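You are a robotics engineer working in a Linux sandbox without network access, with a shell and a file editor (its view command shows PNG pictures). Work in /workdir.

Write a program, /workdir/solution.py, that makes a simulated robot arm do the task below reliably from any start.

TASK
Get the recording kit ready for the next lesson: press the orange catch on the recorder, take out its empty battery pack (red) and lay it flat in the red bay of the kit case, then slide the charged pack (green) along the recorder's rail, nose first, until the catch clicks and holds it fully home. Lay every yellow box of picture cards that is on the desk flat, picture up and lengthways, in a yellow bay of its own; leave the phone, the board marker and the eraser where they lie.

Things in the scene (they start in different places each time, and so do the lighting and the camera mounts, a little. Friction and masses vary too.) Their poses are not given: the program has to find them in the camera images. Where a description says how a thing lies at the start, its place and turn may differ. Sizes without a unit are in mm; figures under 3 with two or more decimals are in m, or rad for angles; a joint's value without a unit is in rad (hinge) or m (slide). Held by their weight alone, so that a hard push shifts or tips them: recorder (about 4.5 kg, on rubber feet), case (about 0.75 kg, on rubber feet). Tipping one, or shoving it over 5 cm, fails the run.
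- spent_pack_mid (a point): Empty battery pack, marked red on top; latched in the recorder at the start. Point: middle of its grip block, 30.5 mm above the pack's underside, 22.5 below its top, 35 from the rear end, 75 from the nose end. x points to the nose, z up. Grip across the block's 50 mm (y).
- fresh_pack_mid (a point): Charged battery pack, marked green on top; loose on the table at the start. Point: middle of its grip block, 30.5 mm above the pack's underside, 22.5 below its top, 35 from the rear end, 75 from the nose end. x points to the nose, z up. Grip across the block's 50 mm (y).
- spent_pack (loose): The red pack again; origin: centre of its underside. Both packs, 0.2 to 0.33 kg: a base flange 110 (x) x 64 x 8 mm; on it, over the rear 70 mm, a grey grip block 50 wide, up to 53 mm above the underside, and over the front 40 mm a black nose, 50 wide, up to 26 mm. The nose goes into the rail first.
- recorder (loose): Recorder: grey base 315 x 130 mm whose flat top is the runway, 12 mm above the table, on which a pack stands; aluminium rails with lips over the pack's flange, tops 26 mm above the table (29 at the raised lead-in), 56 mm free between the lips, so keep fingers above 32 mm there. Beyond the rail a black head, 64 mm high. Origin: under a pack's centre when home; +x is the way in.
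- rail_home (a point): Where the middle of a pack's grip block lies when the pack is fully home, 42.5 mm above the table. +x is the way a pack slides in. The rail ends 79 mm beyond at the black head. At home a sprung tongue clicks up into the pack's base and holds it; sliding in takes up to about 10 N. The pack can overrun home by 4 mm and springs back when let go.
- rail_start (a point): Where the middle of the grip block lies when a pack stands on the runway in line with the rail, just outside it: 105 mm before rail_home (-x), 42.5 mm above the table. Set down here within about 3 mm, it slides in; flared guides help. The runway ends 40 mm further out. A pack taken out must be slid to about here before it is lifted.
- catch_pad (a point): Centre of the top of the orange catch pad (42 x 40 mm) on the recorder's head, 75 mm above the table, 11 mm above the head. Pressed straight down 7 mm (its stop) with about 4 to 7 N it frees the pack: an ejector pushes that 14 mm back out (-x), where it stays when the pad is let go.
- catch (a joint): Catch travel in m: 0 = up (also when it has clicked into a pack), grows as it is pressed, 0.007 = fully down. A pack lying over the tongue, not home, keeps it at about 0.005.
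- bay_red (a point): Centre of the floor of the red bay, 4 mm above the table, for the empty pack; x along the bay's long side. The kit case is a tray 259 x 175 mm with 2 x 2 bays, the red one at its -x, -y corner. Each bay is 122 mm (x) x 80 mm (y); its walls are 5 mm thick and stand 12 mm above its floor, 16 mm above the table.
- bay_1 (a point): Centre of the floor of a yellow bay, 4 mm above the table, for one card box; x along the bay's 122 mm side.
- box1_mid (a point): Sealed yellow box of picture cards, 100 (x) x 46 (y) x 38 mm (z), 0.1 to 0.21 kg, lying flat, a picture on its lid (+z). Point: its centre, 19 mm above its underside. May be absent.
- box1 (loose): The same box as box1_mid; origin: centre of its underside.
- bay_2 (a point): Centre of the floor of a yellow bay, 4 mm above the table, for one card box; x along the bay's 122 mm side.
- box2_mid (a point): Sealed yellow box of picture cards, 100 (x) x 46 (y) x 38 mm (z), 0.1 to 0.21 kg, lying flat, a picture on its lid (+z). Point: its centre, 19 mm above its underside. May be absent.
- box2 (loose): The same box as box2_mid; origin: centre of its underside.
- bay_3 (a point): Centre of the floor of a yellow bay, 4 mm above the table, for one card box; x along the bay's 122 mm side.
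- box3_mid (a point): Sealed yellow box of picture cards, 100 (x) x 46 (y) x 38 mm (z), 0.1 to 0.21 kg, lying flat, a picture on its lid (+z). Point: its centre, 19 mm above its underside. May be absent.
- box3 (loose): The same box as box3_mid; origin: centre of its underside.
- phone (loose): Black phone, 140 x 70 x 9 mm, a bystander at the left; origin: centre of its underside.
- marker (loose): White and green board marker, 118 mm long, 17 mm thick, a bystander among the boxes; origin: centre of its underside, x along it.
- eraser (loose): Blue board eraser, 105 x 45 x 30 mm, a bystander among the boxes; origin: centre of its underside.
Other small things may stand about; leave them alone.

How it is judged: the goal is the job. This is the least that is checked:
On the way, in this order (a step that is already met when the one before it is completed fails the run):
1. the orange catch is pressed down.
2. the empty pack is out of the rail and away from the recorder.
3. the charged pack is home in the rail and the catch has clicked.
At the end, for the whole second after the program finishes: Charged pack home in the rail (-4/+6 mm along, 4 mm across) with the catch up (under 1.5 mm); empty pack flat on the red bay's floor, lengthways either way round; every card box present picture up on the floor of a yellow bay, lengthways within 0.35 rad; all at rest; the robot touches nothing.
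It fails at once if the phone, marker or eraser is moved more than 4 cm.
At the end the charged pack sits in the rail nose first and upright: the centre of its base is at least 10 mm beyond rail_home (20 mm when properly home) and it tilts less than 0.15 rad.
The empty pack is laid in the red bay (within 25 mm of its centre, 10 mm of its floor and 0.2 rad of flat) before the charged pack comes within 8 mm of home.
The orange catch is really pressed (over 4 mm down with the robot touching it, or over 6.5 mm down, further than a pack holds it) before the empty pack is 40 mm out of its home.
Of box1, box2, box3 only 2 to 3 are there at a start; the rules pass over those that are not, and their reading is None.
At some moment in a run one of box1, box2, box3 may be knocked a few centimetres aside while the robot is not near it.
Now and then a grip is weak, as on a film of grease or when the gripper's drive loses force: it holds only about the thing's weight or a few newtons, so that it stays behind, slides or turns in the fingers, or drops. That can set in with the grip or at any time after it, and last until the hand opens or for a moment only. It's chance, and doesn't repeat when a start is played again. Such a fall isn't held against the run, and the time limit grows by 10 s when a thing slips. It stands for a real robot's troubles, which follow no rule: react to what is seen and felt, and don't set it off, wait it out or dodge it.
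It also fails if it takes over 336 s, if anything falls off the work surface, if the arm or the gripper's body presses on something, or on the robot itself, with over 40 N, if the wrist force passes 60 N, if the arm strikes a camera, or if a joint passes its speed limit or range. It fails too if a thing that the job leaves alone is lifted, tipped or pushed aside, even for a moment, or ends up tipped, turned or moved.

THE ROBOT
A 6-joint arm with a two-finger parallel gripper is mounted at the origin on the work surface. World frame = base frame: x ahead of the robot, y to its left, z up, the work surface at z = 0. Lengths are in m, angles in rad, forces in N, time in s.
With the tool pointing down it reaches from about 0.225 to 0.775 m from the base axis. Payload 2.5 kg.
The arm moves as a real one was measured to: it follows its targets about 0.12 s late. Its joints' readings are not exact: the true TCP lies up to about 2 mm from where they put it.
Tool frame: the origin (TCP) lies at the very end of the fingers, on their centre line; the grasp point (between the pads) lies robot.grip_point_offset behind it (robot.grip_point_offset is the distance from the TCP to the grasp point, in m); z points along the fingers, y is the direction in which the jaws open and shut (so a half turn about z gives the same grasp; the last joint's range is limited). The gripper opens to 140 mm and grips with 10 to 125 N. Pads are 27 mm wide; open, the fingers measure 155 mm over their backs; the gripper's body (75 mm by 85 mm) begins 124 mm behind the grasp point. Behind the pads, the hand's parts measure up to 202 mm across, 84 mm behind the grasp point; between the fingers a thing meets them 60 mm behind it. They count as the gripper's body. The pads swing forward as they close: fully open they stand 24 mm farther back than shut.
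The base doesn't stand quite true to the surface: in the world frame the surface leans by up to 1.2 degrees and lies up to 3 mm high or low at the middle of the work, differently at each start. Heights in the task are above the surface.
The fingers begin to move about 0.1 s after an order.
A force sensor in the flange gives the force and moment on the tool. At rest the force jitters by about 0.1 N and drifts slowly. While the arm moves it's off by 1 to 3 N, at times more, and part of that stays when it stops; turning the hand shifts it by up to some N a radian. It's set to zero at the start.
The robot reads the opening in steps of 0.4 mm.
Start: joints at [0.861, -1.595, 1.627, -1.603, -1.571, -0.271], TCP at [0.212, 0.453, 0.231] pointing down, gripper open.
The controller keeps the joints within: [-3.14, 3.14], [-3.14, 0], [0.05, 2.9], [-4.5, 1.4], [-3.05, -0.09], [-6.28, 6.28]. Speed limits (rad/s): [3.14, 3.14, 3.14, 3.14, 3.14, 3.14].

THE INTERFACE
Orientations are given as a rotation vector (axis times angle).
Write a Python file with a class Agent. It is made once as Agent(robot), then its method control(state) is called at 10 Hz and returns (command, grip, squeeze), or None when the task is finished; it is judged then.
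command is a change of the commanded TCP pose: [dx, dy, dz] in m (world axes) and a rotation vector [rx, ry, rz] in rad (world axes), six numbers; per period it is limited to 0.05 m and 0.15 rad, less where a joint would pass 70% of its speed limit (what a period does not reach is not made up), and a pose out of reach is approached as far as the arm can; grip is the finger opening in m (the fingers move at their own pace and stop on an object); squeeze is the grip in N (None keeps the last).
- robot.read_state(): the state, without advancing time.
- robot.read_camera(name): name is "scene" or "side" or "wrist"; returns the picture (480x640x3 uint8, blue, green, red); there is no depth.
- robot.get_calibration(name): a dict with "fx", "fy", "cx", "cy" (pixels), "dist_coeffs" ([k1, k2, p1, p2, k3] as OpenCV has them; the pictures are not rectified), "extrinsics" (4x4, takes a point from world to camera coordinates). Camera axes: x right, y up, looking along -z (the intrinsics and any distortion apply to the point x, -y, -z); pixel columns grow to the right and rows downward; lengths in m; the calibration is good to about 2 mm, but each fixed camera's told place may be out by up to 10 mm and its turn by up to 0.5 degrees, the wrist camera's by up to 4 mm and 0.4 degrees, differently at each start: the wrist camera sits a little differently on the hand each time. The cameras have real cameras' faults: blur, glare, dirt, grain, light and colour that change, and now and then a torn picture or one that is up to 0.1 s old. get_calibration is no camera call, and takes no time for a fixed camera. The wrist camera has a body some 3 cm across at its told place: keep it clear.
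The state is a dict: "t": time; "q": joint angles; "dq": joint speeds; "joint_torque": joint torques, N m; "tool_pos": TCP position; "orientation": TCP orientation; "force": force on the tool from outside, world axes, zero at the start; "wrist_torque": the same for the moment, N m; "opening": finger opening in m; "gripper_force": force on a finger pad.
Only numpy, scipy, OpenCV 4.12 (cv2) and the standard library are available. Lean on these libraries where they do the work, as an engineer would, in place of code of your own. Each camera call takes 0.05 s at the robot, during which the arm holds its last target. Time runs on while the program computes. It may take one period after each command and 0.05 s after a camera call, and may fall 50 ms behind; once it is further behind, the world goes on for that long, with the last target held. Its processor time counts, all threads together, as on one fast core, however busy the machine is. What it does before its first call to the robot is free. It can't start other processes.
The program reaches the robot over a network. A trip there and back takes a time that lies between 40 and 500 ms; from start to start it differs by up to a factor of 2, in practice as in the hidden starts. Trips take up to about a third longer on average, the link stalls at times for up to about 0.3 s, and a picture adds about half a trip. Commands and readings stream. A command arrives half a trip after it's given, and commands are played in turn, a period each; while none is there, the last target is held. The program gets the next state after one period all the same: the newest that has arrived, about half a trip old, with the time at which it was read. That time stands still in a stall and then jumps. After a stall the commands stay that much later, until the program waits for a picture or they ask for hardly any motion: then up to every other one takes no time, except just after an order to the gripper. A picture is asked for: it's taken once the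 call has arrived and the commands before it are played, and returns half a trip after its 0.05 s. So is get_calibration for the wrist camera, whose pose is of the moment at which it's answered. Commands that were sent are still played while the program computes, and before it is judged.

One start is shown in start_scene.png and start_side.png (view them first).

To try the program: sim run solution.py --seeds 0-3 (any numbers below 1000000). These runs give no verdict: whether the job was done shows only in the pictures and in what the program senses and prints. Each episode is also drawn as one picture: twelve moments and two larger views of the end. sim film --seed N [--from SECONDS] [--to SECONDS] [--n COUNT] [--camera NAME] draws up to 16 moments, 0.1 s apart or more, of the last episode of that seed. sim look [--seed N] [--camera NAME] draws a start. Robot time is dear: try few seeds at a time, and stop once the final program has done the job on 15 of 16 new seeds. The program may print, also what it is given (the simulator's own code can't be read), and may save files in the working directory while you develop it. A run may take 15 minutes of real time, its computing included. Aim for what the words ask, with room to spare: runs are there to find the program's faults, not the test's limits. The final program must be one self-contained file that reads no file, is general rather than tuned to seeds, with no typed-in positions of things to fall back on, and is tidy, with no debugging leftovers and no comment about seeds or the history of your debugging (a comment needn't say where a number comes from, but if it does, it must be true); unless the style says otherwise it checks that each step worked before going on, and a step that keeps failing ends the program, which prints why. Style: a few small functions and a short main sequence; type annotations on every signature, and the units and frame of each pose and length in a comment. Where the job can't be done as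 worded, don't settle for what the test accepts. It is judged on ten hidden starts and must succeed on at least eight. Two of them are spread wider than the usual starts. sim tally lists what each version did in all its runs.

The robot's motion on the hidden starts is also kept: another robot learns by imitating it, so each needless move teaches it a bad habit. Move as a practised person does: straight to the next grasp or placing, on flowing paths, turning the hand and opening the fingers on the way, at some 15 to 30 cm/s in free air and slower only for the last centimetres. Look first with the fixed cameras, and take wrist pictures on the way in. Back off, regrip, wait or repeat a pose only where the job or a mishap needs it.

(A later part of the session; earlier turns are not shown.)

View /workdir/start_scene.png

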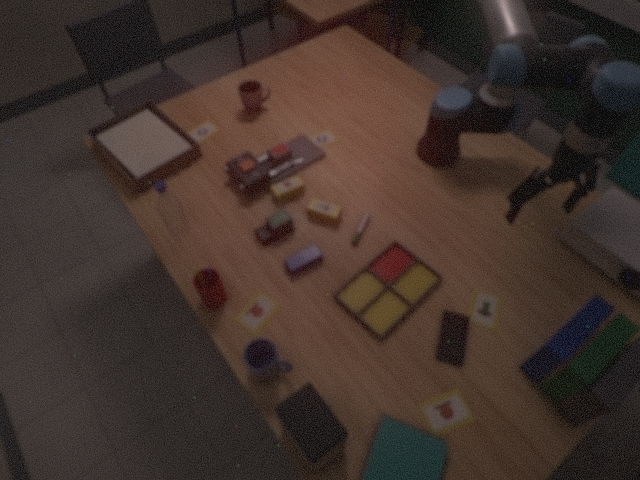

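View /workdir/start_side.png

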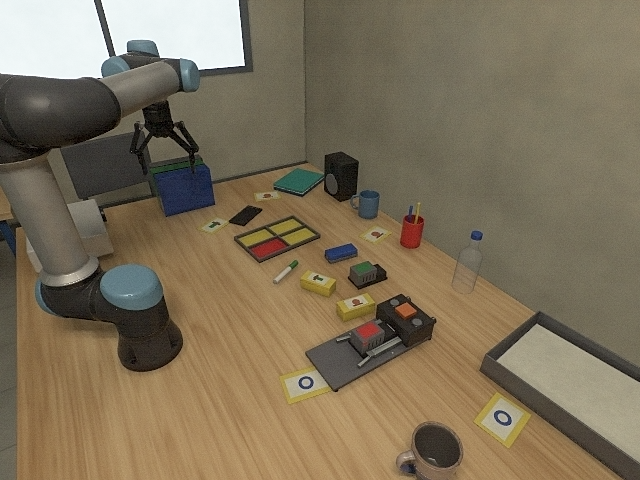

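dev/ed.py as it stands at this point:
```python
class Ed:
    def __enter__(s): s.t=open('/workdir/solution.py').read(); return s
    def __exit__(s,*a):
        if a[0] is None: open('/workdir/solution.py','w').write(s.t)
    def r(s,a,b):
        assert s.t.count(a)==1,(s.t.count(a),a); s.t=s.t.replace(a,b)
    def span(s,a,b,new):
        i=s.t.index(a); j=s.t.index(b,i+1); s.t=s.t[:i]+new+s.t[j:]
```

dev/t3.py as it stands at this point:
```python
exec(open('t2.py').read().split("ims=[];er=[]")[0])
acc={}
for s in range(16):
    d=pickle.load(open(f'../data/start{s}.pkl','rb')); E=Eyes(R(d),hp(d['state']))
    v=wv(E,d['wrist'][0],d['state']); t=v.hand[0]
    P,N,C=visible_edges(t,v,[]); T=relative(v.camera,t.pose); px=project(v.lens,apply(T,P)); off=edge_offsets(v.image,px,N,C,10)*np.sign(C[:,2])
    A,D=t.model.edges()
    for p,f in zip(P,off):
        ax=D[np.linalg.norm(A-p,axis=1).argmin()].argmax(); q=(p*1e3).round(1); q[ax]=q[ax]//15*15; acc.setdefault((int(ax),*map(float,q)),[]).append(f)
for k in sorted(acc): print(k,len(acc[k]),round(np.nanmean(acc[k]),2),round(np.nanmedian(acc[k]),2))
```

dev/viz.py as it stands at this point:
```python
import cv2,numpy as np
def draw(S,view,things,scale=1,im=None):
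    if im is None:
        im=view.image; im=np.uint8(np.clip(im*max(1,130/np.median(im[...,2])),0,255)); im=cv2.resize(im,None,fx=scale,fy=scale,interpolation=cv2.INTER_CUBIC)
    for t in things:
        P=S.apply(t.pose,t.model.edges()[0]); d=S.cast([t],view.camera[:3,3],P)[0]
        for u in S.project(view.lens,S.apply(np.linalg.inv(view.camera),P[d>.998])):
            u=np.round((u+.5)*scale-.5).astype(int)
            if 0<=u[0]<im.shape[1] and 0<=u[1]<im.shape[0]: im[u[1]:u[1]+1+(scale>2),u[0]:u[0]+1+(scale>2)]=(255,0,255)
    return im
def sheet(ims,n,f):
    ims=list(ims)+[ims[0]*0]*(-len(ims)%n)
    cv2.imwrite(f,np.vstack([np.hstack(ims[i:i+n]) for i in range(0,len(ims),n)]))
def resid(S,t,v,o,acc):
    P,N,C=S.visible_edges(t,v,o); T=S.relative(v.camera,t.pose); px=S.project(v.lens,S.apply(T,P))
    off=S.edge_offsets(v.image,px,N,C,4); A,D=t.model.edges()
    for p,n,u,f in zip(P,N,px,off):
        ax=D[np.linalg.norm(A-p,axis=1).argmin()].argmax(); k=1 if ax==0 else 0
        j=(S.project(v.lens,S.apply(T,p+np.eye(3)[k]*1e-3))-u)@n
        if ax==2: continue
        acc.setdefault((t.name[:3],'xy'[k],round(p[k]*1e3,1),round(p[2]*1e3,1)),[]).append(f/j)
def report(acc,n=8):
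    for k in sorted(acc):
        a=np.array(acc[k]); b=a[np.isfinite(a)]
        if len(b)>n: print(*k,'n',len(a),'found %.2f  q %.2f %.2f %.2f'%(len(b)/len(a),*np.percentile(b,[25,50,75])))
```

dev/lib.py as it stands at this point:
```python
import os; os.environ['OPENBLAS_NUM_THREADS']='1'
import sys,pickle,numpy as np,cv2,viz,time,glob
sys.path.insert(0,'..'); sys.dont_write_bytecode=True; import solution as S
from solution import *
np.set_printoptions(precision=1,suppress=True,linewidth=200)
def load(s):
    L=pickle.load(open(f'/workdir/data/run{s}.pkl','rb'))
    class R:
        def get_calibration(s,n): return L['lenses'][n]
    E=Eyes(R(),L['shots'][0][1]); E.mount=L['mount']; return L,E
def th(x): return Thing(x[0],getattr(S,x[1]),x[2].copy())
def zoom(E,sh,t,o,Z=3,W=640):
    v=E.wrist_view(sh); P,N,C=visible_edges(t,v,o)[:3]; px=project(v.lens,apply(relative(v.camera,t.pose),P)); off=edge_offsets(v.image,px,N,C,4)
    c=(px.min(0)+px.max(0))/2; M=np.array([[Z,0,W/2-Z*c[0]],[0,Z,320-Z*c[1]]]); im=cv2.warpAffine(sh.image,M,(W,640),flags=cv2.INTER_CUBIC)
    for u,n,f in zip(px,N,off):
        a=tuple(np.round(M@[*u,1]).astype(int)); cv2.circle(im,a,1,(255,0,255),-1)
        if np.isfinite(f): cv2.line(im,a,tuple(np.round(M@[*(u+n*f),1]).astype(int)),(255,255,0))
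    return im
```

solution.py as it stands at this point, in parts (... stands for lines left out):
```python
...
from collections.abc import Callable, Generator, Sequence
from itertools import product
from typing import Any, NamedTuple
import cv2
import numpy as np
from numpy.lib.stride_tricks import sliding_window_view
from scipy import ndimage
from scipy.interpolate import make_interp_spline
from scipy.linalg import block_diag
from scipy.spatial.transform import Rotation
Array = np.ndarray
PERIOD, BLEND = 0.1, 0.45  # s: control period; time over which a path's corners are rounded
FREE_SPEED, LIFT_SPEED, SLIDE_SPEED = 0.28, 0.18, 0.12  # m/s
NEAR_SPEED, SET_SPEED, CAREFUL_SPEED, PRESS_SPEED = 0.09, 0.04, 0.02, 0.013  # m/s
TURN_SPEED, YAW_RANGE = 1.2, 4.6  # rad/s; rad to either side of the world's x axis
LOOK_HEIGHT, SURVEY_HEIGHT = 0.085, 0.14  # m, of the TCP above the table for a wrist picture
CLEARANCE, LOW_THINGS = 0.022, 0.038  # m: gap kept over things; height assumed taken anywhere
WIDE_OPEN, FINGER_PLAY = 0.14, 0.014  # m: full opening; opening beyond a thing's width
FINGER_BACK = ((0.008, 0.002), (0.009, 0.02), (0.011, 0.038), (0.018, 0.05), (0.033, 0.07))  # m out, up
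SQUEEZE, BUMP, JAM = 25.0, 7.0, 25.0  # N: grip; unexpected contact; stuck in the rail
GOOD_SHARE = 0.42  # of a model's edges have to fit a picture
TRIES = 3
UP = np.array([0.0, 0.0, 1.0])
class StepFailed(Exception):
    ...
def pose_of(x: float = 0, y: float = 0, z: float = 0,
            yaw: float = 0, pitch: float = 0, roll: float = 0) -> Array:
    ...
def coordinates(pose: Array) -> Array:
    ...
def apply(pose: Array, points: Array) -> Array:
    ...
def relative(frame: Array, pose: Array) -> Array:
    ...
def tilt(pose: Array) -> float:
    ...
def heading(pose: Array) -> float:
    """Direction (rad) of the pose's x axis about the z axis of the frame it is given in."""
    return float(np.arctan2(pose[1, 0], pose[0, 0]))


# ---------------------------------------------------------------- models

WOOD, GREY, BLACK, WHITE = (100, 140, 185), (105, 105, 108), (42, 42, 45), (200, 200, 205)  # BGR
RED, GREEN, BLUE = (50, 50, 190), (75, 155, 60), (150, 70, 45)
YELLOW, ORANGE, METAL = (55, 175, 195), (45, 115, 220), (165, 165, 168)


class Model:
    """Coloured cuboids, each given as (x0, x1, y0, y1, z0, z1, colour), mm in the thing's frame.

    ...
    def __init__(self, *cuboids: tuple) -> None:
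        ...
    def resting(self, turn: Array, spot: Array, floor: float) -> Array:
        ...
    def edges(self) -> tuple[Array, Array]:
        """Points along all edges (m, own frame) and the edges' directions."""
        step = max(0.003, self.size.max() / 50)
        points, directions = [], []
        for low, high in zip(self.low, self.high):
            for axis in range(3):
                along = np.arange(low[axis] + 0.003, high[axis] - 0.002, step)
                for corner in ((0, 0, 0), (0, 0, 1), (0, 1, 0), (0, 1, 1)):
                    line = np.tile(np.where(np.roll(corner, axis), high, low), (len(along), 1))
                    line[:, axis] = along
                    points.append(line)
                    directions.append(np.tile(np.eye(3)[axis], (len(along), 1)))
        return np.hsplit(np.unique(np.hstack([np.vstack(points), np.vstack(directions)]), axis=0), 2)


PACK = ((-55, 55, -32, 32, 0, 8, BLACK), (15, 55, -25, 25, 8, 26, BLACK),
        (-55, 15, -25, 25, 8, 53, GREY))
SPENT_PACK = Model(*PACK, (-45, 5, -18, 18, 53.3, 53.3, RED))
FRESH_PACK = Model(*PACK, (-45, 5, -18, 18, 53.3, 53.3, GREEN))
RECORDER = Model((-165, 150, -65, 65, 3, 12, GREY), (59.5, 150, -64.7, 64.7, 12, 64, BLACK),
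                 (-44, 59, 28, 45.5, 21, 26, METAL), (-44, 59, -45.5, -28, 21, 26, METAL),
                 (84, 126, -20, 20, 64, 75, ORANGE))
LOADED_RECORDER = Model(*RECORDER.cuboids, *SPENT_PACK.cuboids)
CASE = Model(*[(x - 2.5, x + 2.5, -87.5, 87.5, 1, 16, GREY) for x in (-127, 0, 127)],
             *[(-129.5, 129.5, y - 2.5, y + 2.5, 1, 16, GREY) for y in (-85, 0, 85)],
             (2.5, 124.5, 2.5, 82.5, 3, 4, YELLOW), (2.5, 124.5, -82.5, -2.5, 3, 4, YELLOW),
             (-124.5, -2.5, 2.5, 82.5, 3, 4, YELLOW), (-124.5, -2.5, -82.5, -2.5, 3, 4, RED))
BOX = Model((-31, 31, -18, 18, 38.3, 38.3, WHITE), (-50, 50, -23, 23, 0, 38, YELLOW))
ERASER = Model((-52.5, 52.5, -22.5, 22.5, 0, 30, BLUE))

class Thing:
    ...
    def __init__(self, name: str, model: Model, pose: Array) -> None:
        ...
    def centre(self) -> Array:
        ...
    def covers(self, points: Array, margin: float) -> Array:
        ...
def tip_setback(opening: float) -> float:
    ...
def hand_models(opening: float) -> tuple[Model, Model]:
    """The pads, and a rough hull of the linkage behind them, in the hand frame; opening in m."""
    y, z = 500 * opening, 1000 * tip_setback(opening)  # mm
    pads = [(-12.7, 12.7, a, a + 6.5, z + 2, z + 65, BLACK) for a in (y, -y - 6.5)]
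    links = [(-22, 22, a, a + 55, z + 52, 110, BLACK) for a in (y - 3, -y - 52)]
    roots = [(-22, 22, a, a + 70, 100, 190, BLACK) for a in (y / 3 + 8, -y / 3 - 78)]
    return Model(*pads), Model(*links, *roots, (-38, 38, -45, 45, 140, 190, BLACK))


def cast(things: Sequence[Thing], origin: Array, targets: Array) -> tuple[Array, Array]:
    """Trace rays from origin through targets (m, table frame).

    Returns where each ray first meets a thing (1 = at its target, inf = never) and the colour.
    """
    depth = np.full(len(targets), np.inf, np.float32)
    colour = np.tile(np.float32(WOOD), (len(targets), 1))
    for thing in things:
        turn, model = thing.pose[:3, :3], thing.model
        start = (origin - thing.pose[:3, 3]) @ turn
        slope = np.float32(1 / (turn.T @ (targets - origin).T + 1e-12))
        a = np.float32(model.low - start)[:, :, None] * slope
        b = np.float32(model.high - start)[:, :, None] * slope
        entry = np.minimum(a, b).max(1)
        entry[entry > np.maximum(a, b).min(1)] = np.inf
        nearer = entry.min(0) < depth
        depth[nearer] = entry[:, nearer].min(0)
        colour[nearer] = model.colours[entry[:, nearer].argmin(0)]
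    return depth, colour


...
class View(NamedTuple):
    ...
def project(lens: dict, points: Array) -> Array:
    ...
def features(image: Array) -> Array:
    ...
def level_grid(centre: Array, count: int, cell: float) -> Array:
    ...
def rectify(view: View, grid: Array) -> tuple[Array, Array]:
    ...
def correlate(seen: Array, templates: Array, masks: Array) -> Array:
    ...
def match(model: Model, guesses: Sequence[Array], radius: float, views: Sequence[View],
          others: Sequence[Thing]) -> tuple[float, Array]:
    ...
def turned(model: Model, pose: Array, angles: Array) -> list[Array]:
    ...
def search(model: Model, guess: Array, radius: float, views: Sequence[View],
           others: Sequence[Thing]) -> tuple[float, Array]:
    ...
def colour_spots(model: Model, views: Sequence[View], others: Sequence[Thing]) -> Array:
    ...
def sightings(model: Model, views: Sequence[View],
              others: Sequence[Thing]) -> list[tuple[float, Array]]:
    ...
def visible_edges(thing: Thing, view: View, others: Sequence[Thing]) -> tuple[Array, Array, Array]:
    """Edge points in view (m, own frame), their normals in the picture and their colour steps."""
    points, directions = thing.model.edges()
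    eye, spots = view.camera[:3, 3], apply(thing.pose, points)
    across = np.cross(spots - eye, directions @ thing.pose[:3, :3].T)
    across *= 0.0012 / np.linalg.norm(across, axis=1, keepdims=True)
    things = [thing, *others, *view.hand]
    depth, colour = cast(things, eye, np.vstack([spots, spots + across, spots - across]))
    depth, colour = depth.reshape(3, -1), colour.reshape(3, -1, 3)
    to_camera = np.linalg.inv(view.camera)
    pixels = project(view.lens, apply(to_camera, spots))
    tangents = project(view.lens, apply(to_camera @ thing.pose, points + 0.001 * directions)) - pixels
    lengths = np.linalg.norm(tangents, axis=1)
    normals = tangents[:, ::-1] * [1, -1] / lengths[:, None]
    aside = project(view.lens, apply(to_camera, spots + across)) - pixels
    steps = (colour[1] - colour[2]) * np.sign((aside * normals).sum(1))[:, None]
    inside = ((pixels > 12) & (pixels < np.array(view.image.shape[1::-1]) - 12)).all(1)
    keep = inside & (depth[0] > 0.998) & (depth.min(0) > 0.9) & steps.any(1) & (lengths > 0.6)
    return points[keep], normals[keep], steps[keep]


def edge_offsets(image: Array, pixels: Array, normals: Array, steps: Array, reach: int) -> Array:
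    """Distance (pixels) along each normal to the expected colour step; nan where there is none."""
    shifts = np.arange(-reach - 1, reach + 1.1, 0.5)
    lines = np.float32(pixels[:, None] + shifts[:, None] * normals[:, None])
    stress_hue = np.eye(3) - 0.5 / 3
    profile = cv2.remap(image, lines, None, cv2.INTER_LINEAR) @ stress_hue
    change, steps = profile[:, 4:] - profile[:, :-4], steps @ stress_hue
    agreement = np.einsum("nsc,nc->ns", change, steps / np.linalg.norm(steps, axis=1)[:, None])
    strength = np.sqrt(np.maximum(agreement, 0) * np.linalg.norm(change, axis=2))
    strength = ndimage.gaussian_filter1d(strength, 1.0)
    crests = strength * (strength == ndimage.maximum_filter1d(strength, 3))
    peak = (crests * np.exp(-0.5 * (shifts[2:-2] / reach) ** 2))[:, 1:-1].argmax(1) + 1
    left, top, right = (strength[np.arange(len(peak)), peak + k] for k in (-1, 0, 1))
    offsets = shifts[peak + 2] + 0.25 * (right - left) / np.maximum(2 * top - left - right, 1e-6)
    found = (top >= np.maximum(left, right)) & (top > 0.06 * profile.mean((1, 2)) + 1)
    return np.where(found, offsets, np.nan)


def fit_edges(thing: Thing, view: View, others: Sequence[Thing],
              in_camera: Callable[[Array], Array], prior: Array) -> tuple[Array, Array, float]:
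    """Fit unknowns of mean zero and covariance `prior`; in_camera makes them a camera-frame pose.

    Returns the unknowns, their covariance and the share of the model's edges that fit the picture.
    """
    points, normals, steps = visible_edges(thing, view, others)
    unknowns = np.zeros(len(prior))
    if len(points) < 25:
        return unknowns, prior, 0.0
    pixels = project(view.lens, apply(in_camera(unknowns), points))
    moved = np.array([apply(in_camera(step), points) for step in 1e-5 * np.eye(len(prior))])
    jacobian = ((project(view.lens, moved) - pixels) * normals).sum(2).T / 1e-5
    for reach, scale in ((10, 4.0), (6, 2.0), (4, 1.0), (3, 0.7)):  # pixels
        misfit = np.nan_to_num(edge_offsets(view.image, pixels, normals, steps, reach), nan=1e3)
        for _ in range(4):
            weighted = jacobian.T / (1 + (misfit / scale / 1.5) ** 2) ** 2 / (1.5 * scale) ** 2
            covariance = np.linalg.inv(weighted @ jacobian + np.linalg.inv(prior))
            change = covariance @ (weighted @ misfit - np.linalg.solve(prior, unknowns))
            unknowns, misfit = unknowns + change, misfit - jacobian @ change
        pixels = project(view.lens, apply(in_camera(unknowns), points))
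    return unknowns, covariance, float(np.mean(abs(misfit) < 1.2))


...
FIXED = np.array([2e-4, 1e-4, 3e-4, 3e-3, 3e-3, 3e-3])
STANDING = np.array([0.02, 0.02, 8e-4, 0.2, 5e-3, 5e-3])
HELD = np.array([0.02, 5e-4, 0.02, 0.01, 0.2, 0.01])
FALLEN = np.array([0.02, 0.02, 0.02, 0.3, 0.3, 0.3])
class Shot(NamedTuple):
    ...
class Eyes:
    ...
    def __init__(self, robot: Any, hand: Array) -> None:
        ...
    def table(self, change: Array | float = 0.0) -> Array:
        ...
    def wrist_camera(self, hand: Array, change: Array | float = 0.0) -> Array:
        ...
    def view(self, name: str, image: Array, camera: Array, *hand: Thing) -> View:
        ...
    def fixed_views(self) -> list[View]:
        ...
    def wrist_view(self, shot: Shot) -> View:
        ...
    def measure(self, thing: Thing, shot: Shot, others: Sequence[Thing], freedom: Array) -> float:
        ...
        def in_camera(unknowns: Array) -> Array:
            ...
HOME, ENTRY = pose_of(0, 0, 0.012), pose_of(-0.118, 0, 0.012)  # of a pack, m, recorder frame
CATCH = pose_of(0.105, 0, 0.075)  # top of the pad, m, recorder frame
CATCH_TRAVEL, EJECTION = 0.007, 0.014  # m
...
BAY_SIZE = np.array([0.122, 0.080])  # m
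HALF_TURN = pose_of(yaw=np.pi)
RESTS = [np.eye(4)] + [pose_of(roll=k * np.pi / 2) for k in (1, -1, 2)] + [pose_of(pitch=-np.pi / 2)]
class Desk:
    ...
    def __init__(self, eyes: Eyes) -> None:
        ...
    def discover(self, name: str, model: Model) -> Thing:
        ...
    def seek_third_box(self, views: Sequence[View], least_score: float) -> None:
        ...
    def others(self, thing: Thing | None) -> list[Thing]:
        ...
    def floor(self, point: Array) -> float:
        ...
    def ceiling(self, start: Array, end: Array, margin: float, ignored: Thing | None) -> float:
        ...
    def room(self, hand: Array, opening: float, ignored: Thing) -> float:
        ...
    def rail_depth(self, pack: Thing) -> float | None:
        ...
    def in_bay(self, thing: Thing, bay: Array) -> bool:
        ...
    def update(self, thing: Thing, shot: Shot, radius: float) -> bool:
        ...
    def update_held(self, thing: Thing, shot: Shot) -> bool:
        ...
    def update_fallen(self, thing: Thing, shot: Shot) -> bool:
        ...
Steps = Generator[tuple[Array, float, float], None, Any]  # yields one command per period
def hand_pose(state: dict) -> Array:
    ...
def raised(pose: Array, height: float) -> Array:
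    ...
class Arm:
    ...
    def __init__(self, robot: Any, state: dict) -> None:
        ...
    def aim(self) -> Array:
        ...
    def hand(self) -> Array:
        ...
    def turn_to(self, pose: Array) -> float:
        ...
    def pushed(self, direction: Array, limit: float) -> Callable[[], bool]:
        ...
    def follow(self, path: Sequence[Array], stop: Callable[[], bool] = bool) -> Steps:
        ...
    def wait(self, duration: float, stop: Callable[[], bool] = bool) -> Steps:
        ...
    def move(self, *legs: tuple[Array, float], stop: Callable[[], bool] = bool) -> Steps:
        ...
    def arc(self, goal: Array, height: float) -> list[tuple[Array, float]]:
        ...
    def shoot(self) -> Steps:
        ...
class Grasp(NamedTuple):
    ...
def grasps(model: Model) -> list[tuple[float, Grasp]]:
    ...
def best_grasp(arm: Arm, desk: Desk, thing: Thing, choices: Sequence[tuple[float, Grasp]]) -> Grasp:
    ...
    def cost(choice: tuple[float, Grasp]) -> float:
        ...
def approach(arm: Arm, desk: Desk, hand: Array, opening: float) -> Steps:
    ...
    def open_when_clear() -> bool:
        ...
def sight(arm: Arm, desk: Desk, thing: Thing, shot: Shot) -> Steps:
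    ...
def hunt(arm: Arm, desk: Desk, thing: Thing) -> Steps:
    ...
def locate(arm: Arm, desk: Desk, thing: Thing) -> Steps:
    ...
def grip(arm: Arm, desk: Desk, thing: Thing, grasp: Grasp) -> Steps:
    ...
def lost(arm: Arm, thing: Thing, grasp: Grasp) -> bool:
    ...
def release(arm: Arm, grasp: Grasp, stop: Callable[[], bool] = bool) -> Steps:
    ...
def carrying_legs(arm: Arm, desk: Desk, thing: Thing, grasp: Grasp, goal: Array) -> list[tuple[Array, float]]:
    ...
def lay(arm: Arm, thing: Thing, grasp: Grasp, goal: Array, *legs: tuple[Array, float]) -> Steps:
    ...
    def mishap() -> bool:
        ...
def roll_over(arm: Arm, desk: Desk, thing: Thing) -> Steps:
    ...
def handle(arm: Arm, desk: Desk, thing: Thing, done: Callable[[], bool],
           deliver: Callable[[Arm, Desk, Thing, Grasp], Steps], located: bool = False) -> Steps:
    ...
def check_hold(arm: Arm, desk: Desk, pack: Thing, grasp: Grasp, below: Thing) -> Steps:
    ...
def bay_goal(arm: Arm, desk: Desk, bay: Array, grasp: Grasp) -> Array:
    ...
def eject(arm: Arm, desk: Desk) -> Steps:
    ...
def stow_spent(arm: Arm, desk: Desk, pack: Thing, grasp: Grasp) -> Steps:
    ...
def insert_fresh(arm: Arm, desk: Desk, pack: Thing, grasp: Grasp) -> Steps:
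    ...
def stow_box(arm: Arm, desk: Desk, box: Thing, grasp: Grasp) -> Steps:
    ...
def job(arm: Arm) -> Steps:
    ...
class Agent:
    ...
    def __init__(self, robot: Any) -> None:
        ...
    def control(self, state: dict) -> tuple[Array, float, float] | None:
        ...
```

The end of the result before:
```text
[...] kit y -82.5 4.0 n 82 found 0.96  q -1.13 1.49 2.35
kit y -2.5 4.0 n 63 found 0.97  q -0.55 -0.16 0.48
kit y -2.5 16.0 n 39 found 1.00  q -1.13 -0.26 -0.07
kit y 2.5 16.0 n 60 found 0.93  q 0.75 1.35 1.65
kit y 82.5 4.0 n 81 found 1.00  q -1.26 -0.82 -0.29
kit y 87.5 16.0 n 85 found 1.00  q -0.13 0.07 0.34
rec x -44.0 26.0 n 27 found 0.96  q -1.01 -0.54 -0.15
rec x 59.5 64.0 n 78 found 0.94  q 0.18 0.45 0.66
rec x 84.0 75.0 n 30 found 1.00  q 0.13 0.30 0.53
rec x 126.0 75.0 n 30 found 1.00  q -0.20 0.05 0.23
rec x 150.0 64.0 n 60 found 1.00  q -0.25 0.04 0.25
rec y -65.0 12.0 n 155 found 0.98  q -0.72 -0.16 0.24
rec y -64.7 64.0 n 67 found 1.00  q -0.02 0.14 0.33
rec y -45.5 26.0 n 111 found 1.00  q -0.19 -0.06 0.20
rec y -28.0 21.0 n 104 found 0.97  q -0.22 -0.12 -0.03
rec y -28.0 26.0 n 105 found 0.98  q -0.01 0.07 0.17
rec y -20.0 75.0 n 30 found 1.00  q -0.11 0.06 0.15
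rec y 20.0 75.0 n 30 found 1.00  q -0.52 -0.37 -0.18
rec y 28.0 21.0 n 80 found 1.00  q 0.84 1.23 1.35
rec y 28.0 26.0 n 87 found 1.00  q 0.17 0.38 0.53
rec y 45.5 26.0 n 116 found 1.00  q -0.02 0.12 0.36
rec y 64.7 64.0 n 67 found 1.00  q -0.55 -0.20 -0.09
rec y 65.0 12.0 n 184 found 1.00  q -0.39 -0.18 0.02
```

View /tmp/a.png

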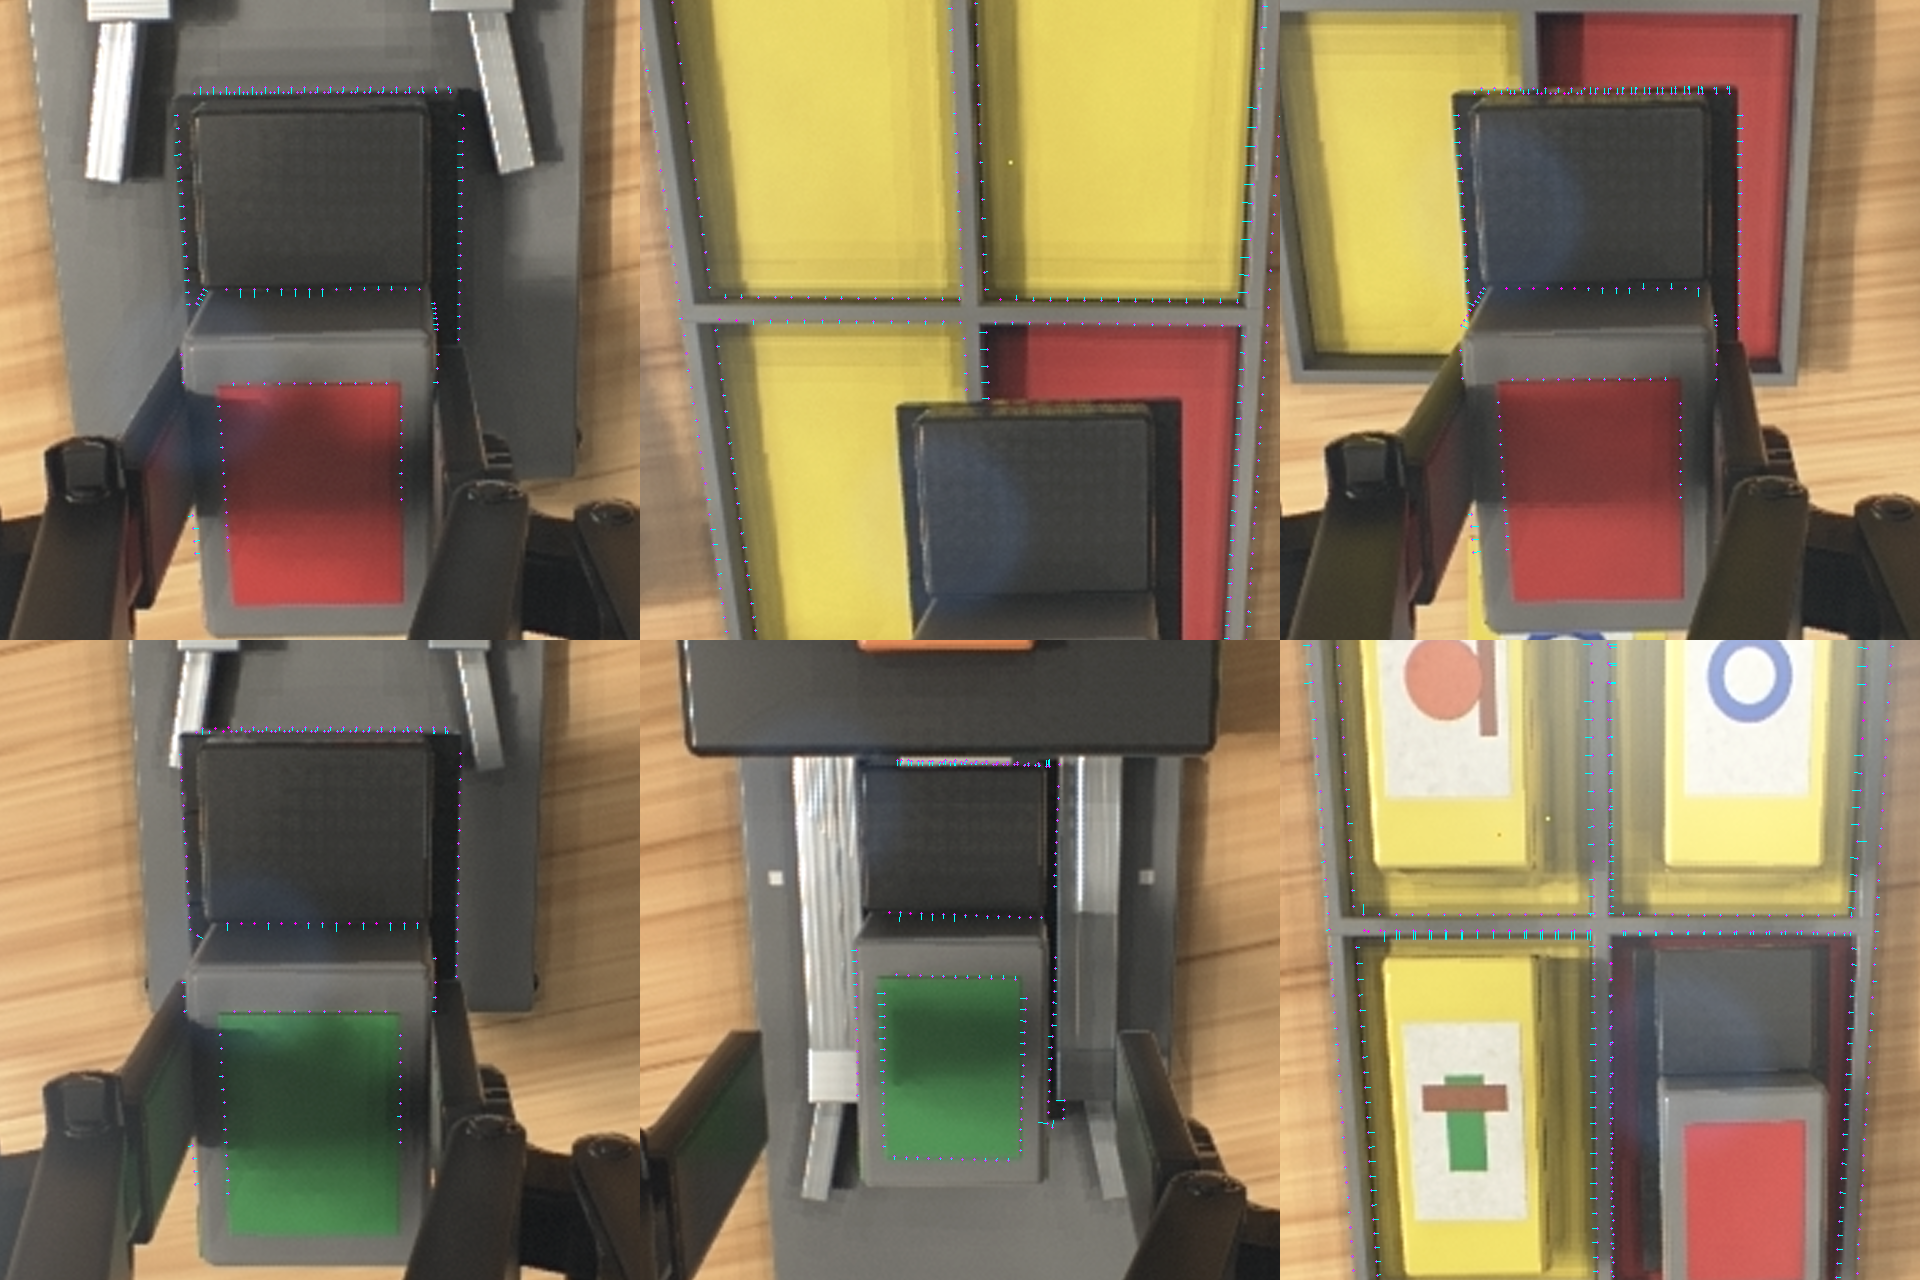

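```bash
cd /workdir/dev; python3 - <<'E'
from ed import Ed
with Ed() as e:
    e.r("100, 190, BLACK) for","100, 160, BLACK) for"); e.r("(-38, 38, -45, 45, 140, 190, BLACK)","(-38, 6, -45, 45, 140, 145, BLACK)")
    e.r("across *= 0.0012","across *= 0.0002")
    e.span("        entry = np.minimum(a, b).max(1)","    return depth, colour",'''        faces = np.minimum(a, b)
        entry = faces.max(1)
        entry[entry > np.maximum(a, b).min(1)] = np.inf
        rays = np.flatnonzero(entry.min(0) < depth)
        cuboid = entry[:, rays].argmin(0)
        level = abs(turn[2, faces[cuboid, :, rays].argmax(1)])  # 1 for a top face, 0 for a side
        depth[rays] = entry[cuboid, rays]
        colour[rays] = model.colours[cuboid] * (0.65 + 0.35 * level[:, None])
''')
    e.r("& steps.any(1) &","& (abs(steps).max(1) > 25) &")
    e.r('''steps: Array, reach: int) -> Array:
    """Distance (pixels) along each normal to the expected colour step; nan where there is none."""''','''steps: Array,
                 reach: int) -> tuple[Array, Array]:
    """Distance (pixels) along each normal to the expected colour step, and its clarity, 0 to 1."""''')
    e.r("    return np.where(found, offsets, np.nan)","    return np.where(found, offsets, 1e3), np.clip(top / (np.percentile(top, 75) + 1e-6), 0.3, 1) ** 2")
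    e.r("misfit = np.nan_to_num(edge_offsets(view.image, pixels, normals, steps, reach), nan=1e3)","misfit, clarity = edge_offsets(view.image, pixels, normals, steps, reach)")
    e.r("weighted = jacobian.T / (1","weighted = jacobian.T * clarity / (1")
    e.t=e.t.replace("1, 16, GREY)","1, 16, LIGHT_GREY)")
    e.r("RED, GREEN, BLUE = (50, 50, 190), (75, 155, 60), (150, 70, 45)","RED, GREEN, BLUE, LIGHT_GREY = (50, 50, 190), (75, 155, 60), (150, 70, 45), (125, 125, 128)")
E
sed -i 's/off=S.edge_offsets(v.image,px,N,C,4)/off=S.edge_offsets(v.image,px,N,C,4)[0]; off[off>99]=np.nan/' viz.py; sed -i 's/off=edge_offsets(v.image,px,N,C,4)/off=edge_offsets(v.image,px,N,C,4)[0]; off[off>99]=np.nan/' lib.py
python3 replay.py 2 3 -v -r
cat > t4.py <<'E'
from lib import *
def sets():
    for s in range(16):
        d=pickle.load(open(f'../data/start{s}.pkl','rb')); yield s,[d[c] for c in('scene','side')]
    for f in sorted(glob.glob('../data/run*.pkl')):
        L=pickle.load(open(f,'rb')); yield f[8:-4],list(zip(L['fixed'][0],[L['lenses'][c] for c in('scene','side')]))
for s,d in sets():
    V=[View(np.float32(i),cv2.blur(np.float32(i),(3,3)),c,np.linalg.inv(c['extrinsics'])) for i,c in d]; T=[];out=''
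    for n,m in [('case',CASE),('rec',LOADED_RECORDER),('fresh',FRESH_PACK),('er',ERASER)]+[('box',BOX)]*4:
        f=sightings(m,V,T)
        if not f: continue
        g=[a for a,p in f if np.linalg.norm((p-f[0][1])[:3,3])>.04]+[0]
        out+=f' {n} %.2f'%f[0][0]+('/%.2f'%g[0] if n!='box' else ''); T.append(Thing(n,m,f[0][1]))
    print(s,out)
E
python3 t4.py
```

```text
1 recorder STANDING 0.78 [ 562.8  261.4    0.  -203.3    0.     0. ] [-1.1  1.9  1.4  0.  -0.2  1.  -0.9  7.1  6.3]
2 recorder STANDING 0.85 [ 562.7  261.9    0.  -203.1    0.     0. ] [-1.2  1.9  1.4 -0.1 -0.7  1.  -1.8  7.4  9.7]
2 empty pack STANDING 0.84 [-15.4  -1.7  12.  -24.3   0.    0. ] [-1.1  2.   1.4  0.  -0.3  0.6 -0.8  7.   8. ]
3 recorder STANDING 0.98 [ 562.3  262.1    0.  -198.9    0.     0. ] [-1.   2.2  1.3  0.  -0.2 -0.7 -0.4  8.1  8. ]
3 empty pack HELD 0.86 [  1.    0.    0.2   0.  -47.1  -0. ] [-1.   2.2  1.3  0.  -0.2 -0.7 -0.4  8.1  8. ]
4 kit case STANDING 0.79 [ 541.6 -331.2    0.  -129.9    0.     0. ] [-1.   2.3  1.4 -0.2 -0.1 -0.9 -2.   5.3 13.6]
4 empty pack HELD 0.79 [-1.3 -0.   1.1  0.  72.2  0. ] [-1.   2.3  1.4 -0.2 -0.1 -0.9 -2.   5.3 13.6]
5 charged pack STANDING 0.95 [478.   15.6   0.  225.1   0.    0. ] [-0.9  2.2  1.4 -0.1  0.4 -0.7 -2.1  4.1 13.5]
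6 recorder STANDING 0.86 [ 562.1  262.6    0.  -200.3    0.     0. ] [-0.9  2.3  1.4 -0.1  0.5 -0.9 -2.   4.3 13.6]
6 charged pack HELD 0.81 [ -0.3   0.   -3.2  -0.  -21.9  -0. ] [-0.9  2.3  1.4 -0.1  0.5 -0.9 -2.   4.3 13.6]
7 recorder STANDING 0.89 [ 562.7  261.7    0.  -201.4    0.     0. ] [-0.9  2.3  1.4 -0.1  0.3 -1.1 -2.1  5.9 13.4]
7 charged pack STANDING 0.69 [ -0.7  -0.5  12.  -42.8   0.    0. ] [-0.9  2.3  1.4 -0.1  0.5 -1.  -2.   6.3 13.5]
8 card box STANDING 0.84 [ 639.6   62.8    0.  2218.9    0.     0. ] [-0.9  2.3  1.3 -0.1  0.5 -1.2 -2.   6.5 13.5]
9 card box STANDING 0.95 [ 688.3  -81.6    0.  1878.     0.     0. ] [-0.9  2.4  1.3 -0.1  0.5 -1.7 -2.1  7.4 13.8]
10 card box STANDING 0.87 [ 515.  -164.3    0.   111.2    0.     0. ] [-0.8  2.4  1.3 -0.1  0.7 -1.8 -2.2  7.  14.3]
10 card box STANDING 0.76 [ 487.3 -283.5    4.  3022.9    0.     0. ] [-0.9  2.5  1.3 -0.1  0.6 -1.8 -2.3  6.9 14.3]
11 kit case STANDING 0.70 [ 541.6 -331.3    0.  -125.6    0.     0. ] [-0.9  2.5  1.3 -0.2  0.3 -2.2 -2.   8.4 13.3]
11 empty pack STANDING 0.93 [ 474.2 -367.1    4.   -99.8    0.     0. ] [-1.   2.5  1.3 -0.2  0.  -2.3 -2.   8.1 13.3]
11 card box STANDING 0.77 [ 612.3 -298.1    4.  3001.4    0.     0. ] [-1.   2.5  1.3 -0.2  0.2 -2.2 -2.   8.  13.5]
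11 card box STANDING 0.77 [ 601.3 -383.3    4.  -130.8    0.     0. ] [-1.   2.5  1.3 -0.2  0.2 -2.3 -2.   7.8 13.3]
11 card box STANDING 0.78 [ 487.2 -282.6    4.  3017.4    0.     0. ] [-0.9  2.5  1.3 -0.1  0.5 -2.2 -2.1  7.5 13.5]
2  touch 78.3 R[-15.4  -1.7 -24.3] H[  1.    0.2 -47.1] H[-1.3  1.1 72.2] H[ -0.3  -3.2 -21.9] R[ -0.7  -0.5 -42.8] final touch 77.8 [-0.1  0.5 -2.2 -2.1  7.5 13.5]
1 recorder STANDING 0.79 [ 462.8 -251.5    0.    48.5    0.     0. ] [-0.1 -0.1 -1.7 -1.2  0.1 -0.2 -4.4 -7.5 11.8]
2 recorder STANDING 0.86 [ 462.8 -251.1    0.    48.5    0.     0. ] [-0.1 -0.1 -1.7 -1.2  0.1  0.  -4.5 -8.9 13. ]
2 empty pack STANDING 0.84 [-15.5   0.8  12.   16.7   0.    0. ] [-0.2 -0.  -1.8 -1.2 -0.2 -0.4 -3.6 -8.9 14.3]
3 recorder STANDING 0.87 [ 462.6 -250.9    0.    49.7    0.     0. ] [-0.1  0.1 -1.8 -1.2 -0.1 -0.9 -3.7 -8.6 13. ]
3 empty pack HELD 0.46 [ -2.3  -0.   -5.9  -0.  -13.    0. ] [-0.1  0.1 -1.8 -1.2 -0.1 -0.9 -3.7 -8.6 13. ]
4 kit case STANDING 0.51 [570.6 263.    0.  -94.2   0.    0. ] [-0.4  0.1 -1.7 -1.4 -1.1 -1.  -4.1 -9.3 11.5]
5 kit case STANDING 0.47 [544.6 265.3   0.  -92.9   0.    0. ] [-0.5  0.1 -1.7 -1.4 -1.6 -1.  -4.2 -9.4 11.3]
6 kit case STANDING 0.51 [570.6 262.8   0.  -94.1   0.    0. ] [ -0.6   0.1  -1.7  -1.6  -2.3  -1.1  -4.2 -10.1  11. ]
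3  touch 78.5 R[-15.5   0.8  16.7] H[ -2.3  -5.9 -13. ] final touch 78.0 [ -1.6  -2.3  -1.1  -4.2 -10.1  11. ]
('card box', 'STANDING') [(0.76, '2', 10), (0.77, '2', 11), (0.77, '2', 11), (0.78, '2', 11)] 0.78
('charged pack', 'HELD') [(0.81, '2', 6)] 0.81
('charged pack', 'STANDING') [(0.69, '2', 7), (0.95, '2', 5)] 0.95
('empty pack', 'HELD') [(0.46, '3', 3), (0.79, '2', 4), (0.86, '2', 3)] 0.79
('empty pack', 'STANDING') [(0.84, '2', 2), (0.84, '3', 2), (0.93, '2', 11)] 0.84
('kit case', 'STANDING') [(0.47, '3', 5), (0.51, '3', 4), (0.51, '3', 6), (0.7, '2', 11)] 0.51
('recorder', 'STANDING') [(0.78, '2', 1), (0.79, '3', 1), (0.85, '2', 2), (0.86, '2', 6)] 0.86
car x -50.0 0.0 n 56 found 0.82  q -0.10 0.31 0.48
car x -50.0 38.0 n 70 found 1.00  q -0.09 0.23 0.85
car x -31.0 38.3 n 66 found 1.00  q -0.21 -0.06 0.04
car x 31.0 38.3 n 55 found 1.00  q -0.01 0.04 0.37
car x 50.0 0.0 n 28 found 0.89  q -0.28 0.64 1.03
car x 50.0 38.0 n 56 found 1.00  q -0.64 -0.32 0.11
car y -23.0 38.0 n 108 found 1.00  q 0.12 0.28 0.45
car y -18.0 38.3 n 112 found 1.00  q -0.17 -0.01 0.30
car y 18.0 38.3 n 116 found 1.00  q 0.01 0.17 0.37
car y 23.0 38.0 n 188 found 1.00  q -0.44 -0.21 -0.04
cha x -45.0 53.3 n 22 found 1.00  q -0.96 -0.88 -0.60
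cha x 5.0 53.3 n 22 found 1.00  q -0.34 -0.20 0.36
cha x 15.0 26.0 n 30 found 0.93  q -0.55 -0.13 -0.02
cha x 15.0 53.0 n 30 found 0.97  q -0.21 -0.09 0.40
cha x 55.0 0.0 n 37 found 1.00  q -0.85 -0.15 0.06
cha y -32.0 8.0 n 38 found 1.00  q -0.14 -0.02 0.08
cha y -25.0 53.0 n 35 found 1.00  q 0.05 0.32 0.81
cha y -18.0 53.3 n 30 found 1.00  q -0.10 0.01 0.21
cha y 18.0 53.3 n 30 found 1.00  q 0.17 0.32 0.91
cha y 25.0 53.0 n 38 found 1.00  q -0.00 0.15 0.32
cha y 32.0 8.0 n 37 found 0.97  q -0.11 -0.07 0.11
emp x -45.0 53.3 n 33 found 1.00  q -0.93 -0.60 -0.19
emp x 5.0 53.3 n 33 found 1.00  q -0.83 -0.55 -0.24
emp x 15.0 26.0 n 45 found 1.00  q -0.26 -0.01 0.45
emp x 15.0 53.0 n 45 found 1.00  q -0.41 -0.22 -0.04
emp x 55.0 0.0 n 37 found 0.92  q -1.22 0.04 0.57
emp y -32.0 8.0 n 29 found 0.86  q -0.38 -0.36 -0.30
emp y -25.0 53.0 n 50 found 1.00  q -0.34 0.01 0.35
emp y -18.0 53.3 n 45 found 1.00  q -0.30 -0.12 0.09
emp y 18.0 53.3 n 45 found 1.00  q -0.28 0.17 0.55
emp y 25.0 53.0 n 44 found 0.98  q 0.02 0.15 0.48
emp y 32.0 8.0 n 42 found 0.83  q -0.33 0.06 0.96
kit x -129.5 16.0 n 22 found 1.00  q -0.80 -0.71 -0.51
kit x -124.5 4.0 n 30 found 1.00  q 0.47 0.60 0.95
kit x -124.5 16.0 n 32 found 1.00  q -0.57 -0.44 -0.35
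kit x -2.5 4.0 n 30 found 0.87  q -1.73 -1.50 -0.92
kit x -2.5 16.0 n 120 found 0.71  q -0.74 -0.58 -0.39
kit x 2.5 4.0 n 90 found 0.36  q 0.74 0.86 0.91
kit x 2.5 16.0 n 124 found 0.99  q -0.22 -0.04 0.36
kit y -87.5 16.0 n 169 found 1.00  q -1.27 -0.64 0.14
kit y -82.5 4.0 n 147 found 0.98  q 0.30 0.63 0.86
kit y -82.5 16.0 n 159 found 0.99  q -0.15 -0.05 0.34
kit y -2.5 4.0 n 109 found 0.86  q -1.83 -1.66 -1.41
kit y -2.5 16.0 n 108 found 0.98  q -0.47 -0.25 -0.18
kit y 2.5 16.0 n 108 found 0.98  q -0.21 -0.08 0.19
kit y 82.5 4.0 n 164 found 0.99  q -1.42 -1.25 -1.04
kit y 82.5 16.0 n 164 found 0.99  q 0.03 0.22 0.41
kit y 87.5 16.0 n 170 found 1.00  q -0.26 -0.08 0.07
rec x -165.0 12.0 n 77 found 0.96  q 0.08 0.55 0.86
rec x -44.0 26.0 n 30 found 0.97  q -2.33 -2.00 -0.04
rec x 59.5 64.0 n 78 found 0.94  q 0.04 0.17 0.45
rec x 84.0 75.0 n 30 found 1.00  q 0.14 0.24 0.39
rec x 126.0 75.0 n 30 found 1.00  q -0.26 -0.04 0.13
rec x 150.0 64.0 n 60 found 1.00  q -0.35 -0.16 0.17
rec y -65.0 12.0 n 162 found 0.97  q -1.06 -0.53 -0.15
rec y -64.7 64.0 n 67 found 1.00  q 0.05 0.18 0.29
rec y -45.5 26.0 n 116 found 1.00  q -0.43 -0.21 -0.02
rec y -28.0 21.0 n 70 found 1.00  q -0.39 -0.30 -0.21
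rec y -28.0 26.0 n 116 found 0.99  q -0.15 -0.08 0.02
rec y -20.0 75.0 n 30 found 1.00  q -0.07 0.17 0.34
rec y 20.0 75.0 n 30 found 1.00  q -0.42 -0.27 -0.11
rec y 28.0 21.0 n 22 found 1.00  q 1.19 1.32 1.45
rec y 28.0 26.0 n 88 found 1.00  q 0.08 0.32 0.54
rec y 45.5 26.0 n 117 found 1.00  q -0.04 0.18 0.35
rec y 64.7 64.0 n 67 found 1.00  q -0.41 -0.21 -0.07
rec y 65.0 12.0 n 244 found 1.00  q -0.39 -0.12 0.09
0  case 0.91/0.00 rec 0.73/0.25 fresh 0.82/0.44 er 0.80/0.36 box 0.74 box 0.73 box 0.37 box 0.33
1  case 0.88/0.00 rec 0.79/0.61 fresh 0.73/0.33 er 0.76/0.46 box 0.58 box 0.57 box 0.54 box 0.54
2  case 0.85/0.00 rec 0.65/0.53 fresh 0.65/0.43 er 0.76/0.35 box 0.71 box 0.69 box 0.66 box 0.32
3  case 0.83/0.30 rec 0.63/0.50 fresh 0.60/0.23 er 0.73/0.49 box 0.64 box 0.58 box 0.54 box 0.37
4  case 0.86/0.00 rec 0.68/0.31 fresh 0.78/0.28 er 0.75/0.54 box 0.71 box 0.69 box 0.38 box 0.28
5  case 0.78/0.33 rec 0.72/0.50 fresh 0.76/0.24 er 0.62/0.27 box 0.69 box 0.67 box 0.35 box 0.36
6  case 0.88/0.00 rec 0.65/0.23 fresh 0.76/0.30 er 0.70/0.22 box 0.72 box 0.71 box 0.68 box 0.36
7  case 0.82/0.26 rec 0.58/0.55 fresh 0.72/0.30 er 0.74/0.31 box 0.72 box 0.68 box 0.65 box 0.39
8  case 0.90/0.18 rec 0.74/0.30 fresh 0.79/0.28 er 0.75/0.47 box 0.61 box 0.60 box 0.36 box 0.44
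9  case 0.87/0.00 rec 0.78/0.53 fresh 0.78/0.34 er 0.73/0.30 box 0.70 box 0.60 box 0.35 box 0.33
10  case 0.92/0.00 rec 0.70/0.35 fresh 0.85/0.00 er 0.75/0.28 box 0.70 box 0.65 box 0.43 box 0.35
11  case 0.85/0.25 rec 0.56/0.32 fresh 0.78/0.37 er 0.67/0.63 box 0.69 box 0.68 box 0.65 box 0.28
12  case 0.87/0.00 rec 0.69/0.58 fresh 0.72/0.60 er 0.77/0.56 box 0.65 box 0.61 box 0.56 box 0.31
13  case 0.84/0.00 rec 0.79/0.57 fresh 0.81/0.56 er 0.83/0.44 box 0.76 box 0.72 box 0.31 box 0.42
14  case 0.86/0.00 rec 0.80/0.55 fresh 0.81/0.32 er 0.82/0.44 box 0.70 box 0.64 box 0.41 box 0.26
15  case 0.84/0.23 rec 0.75/0.55 fresh 0.73/0.59 er 0.75/0.00 box 0.66 box 0.61 box 0.56 box 0.35
run2  case 0.85/0.00 rec 0.65/0.53 fresh 0.65/0.39 er 0.76/0.35 box 0.71 box 0.69 box 0.66 box 0.32
run3  case 0.83/0.30 rec 0.64/0.51 fresh 0.60/0.23 er 0.73/0.50 box 0.64 box 0.58 box 0.54 box 0.33
```

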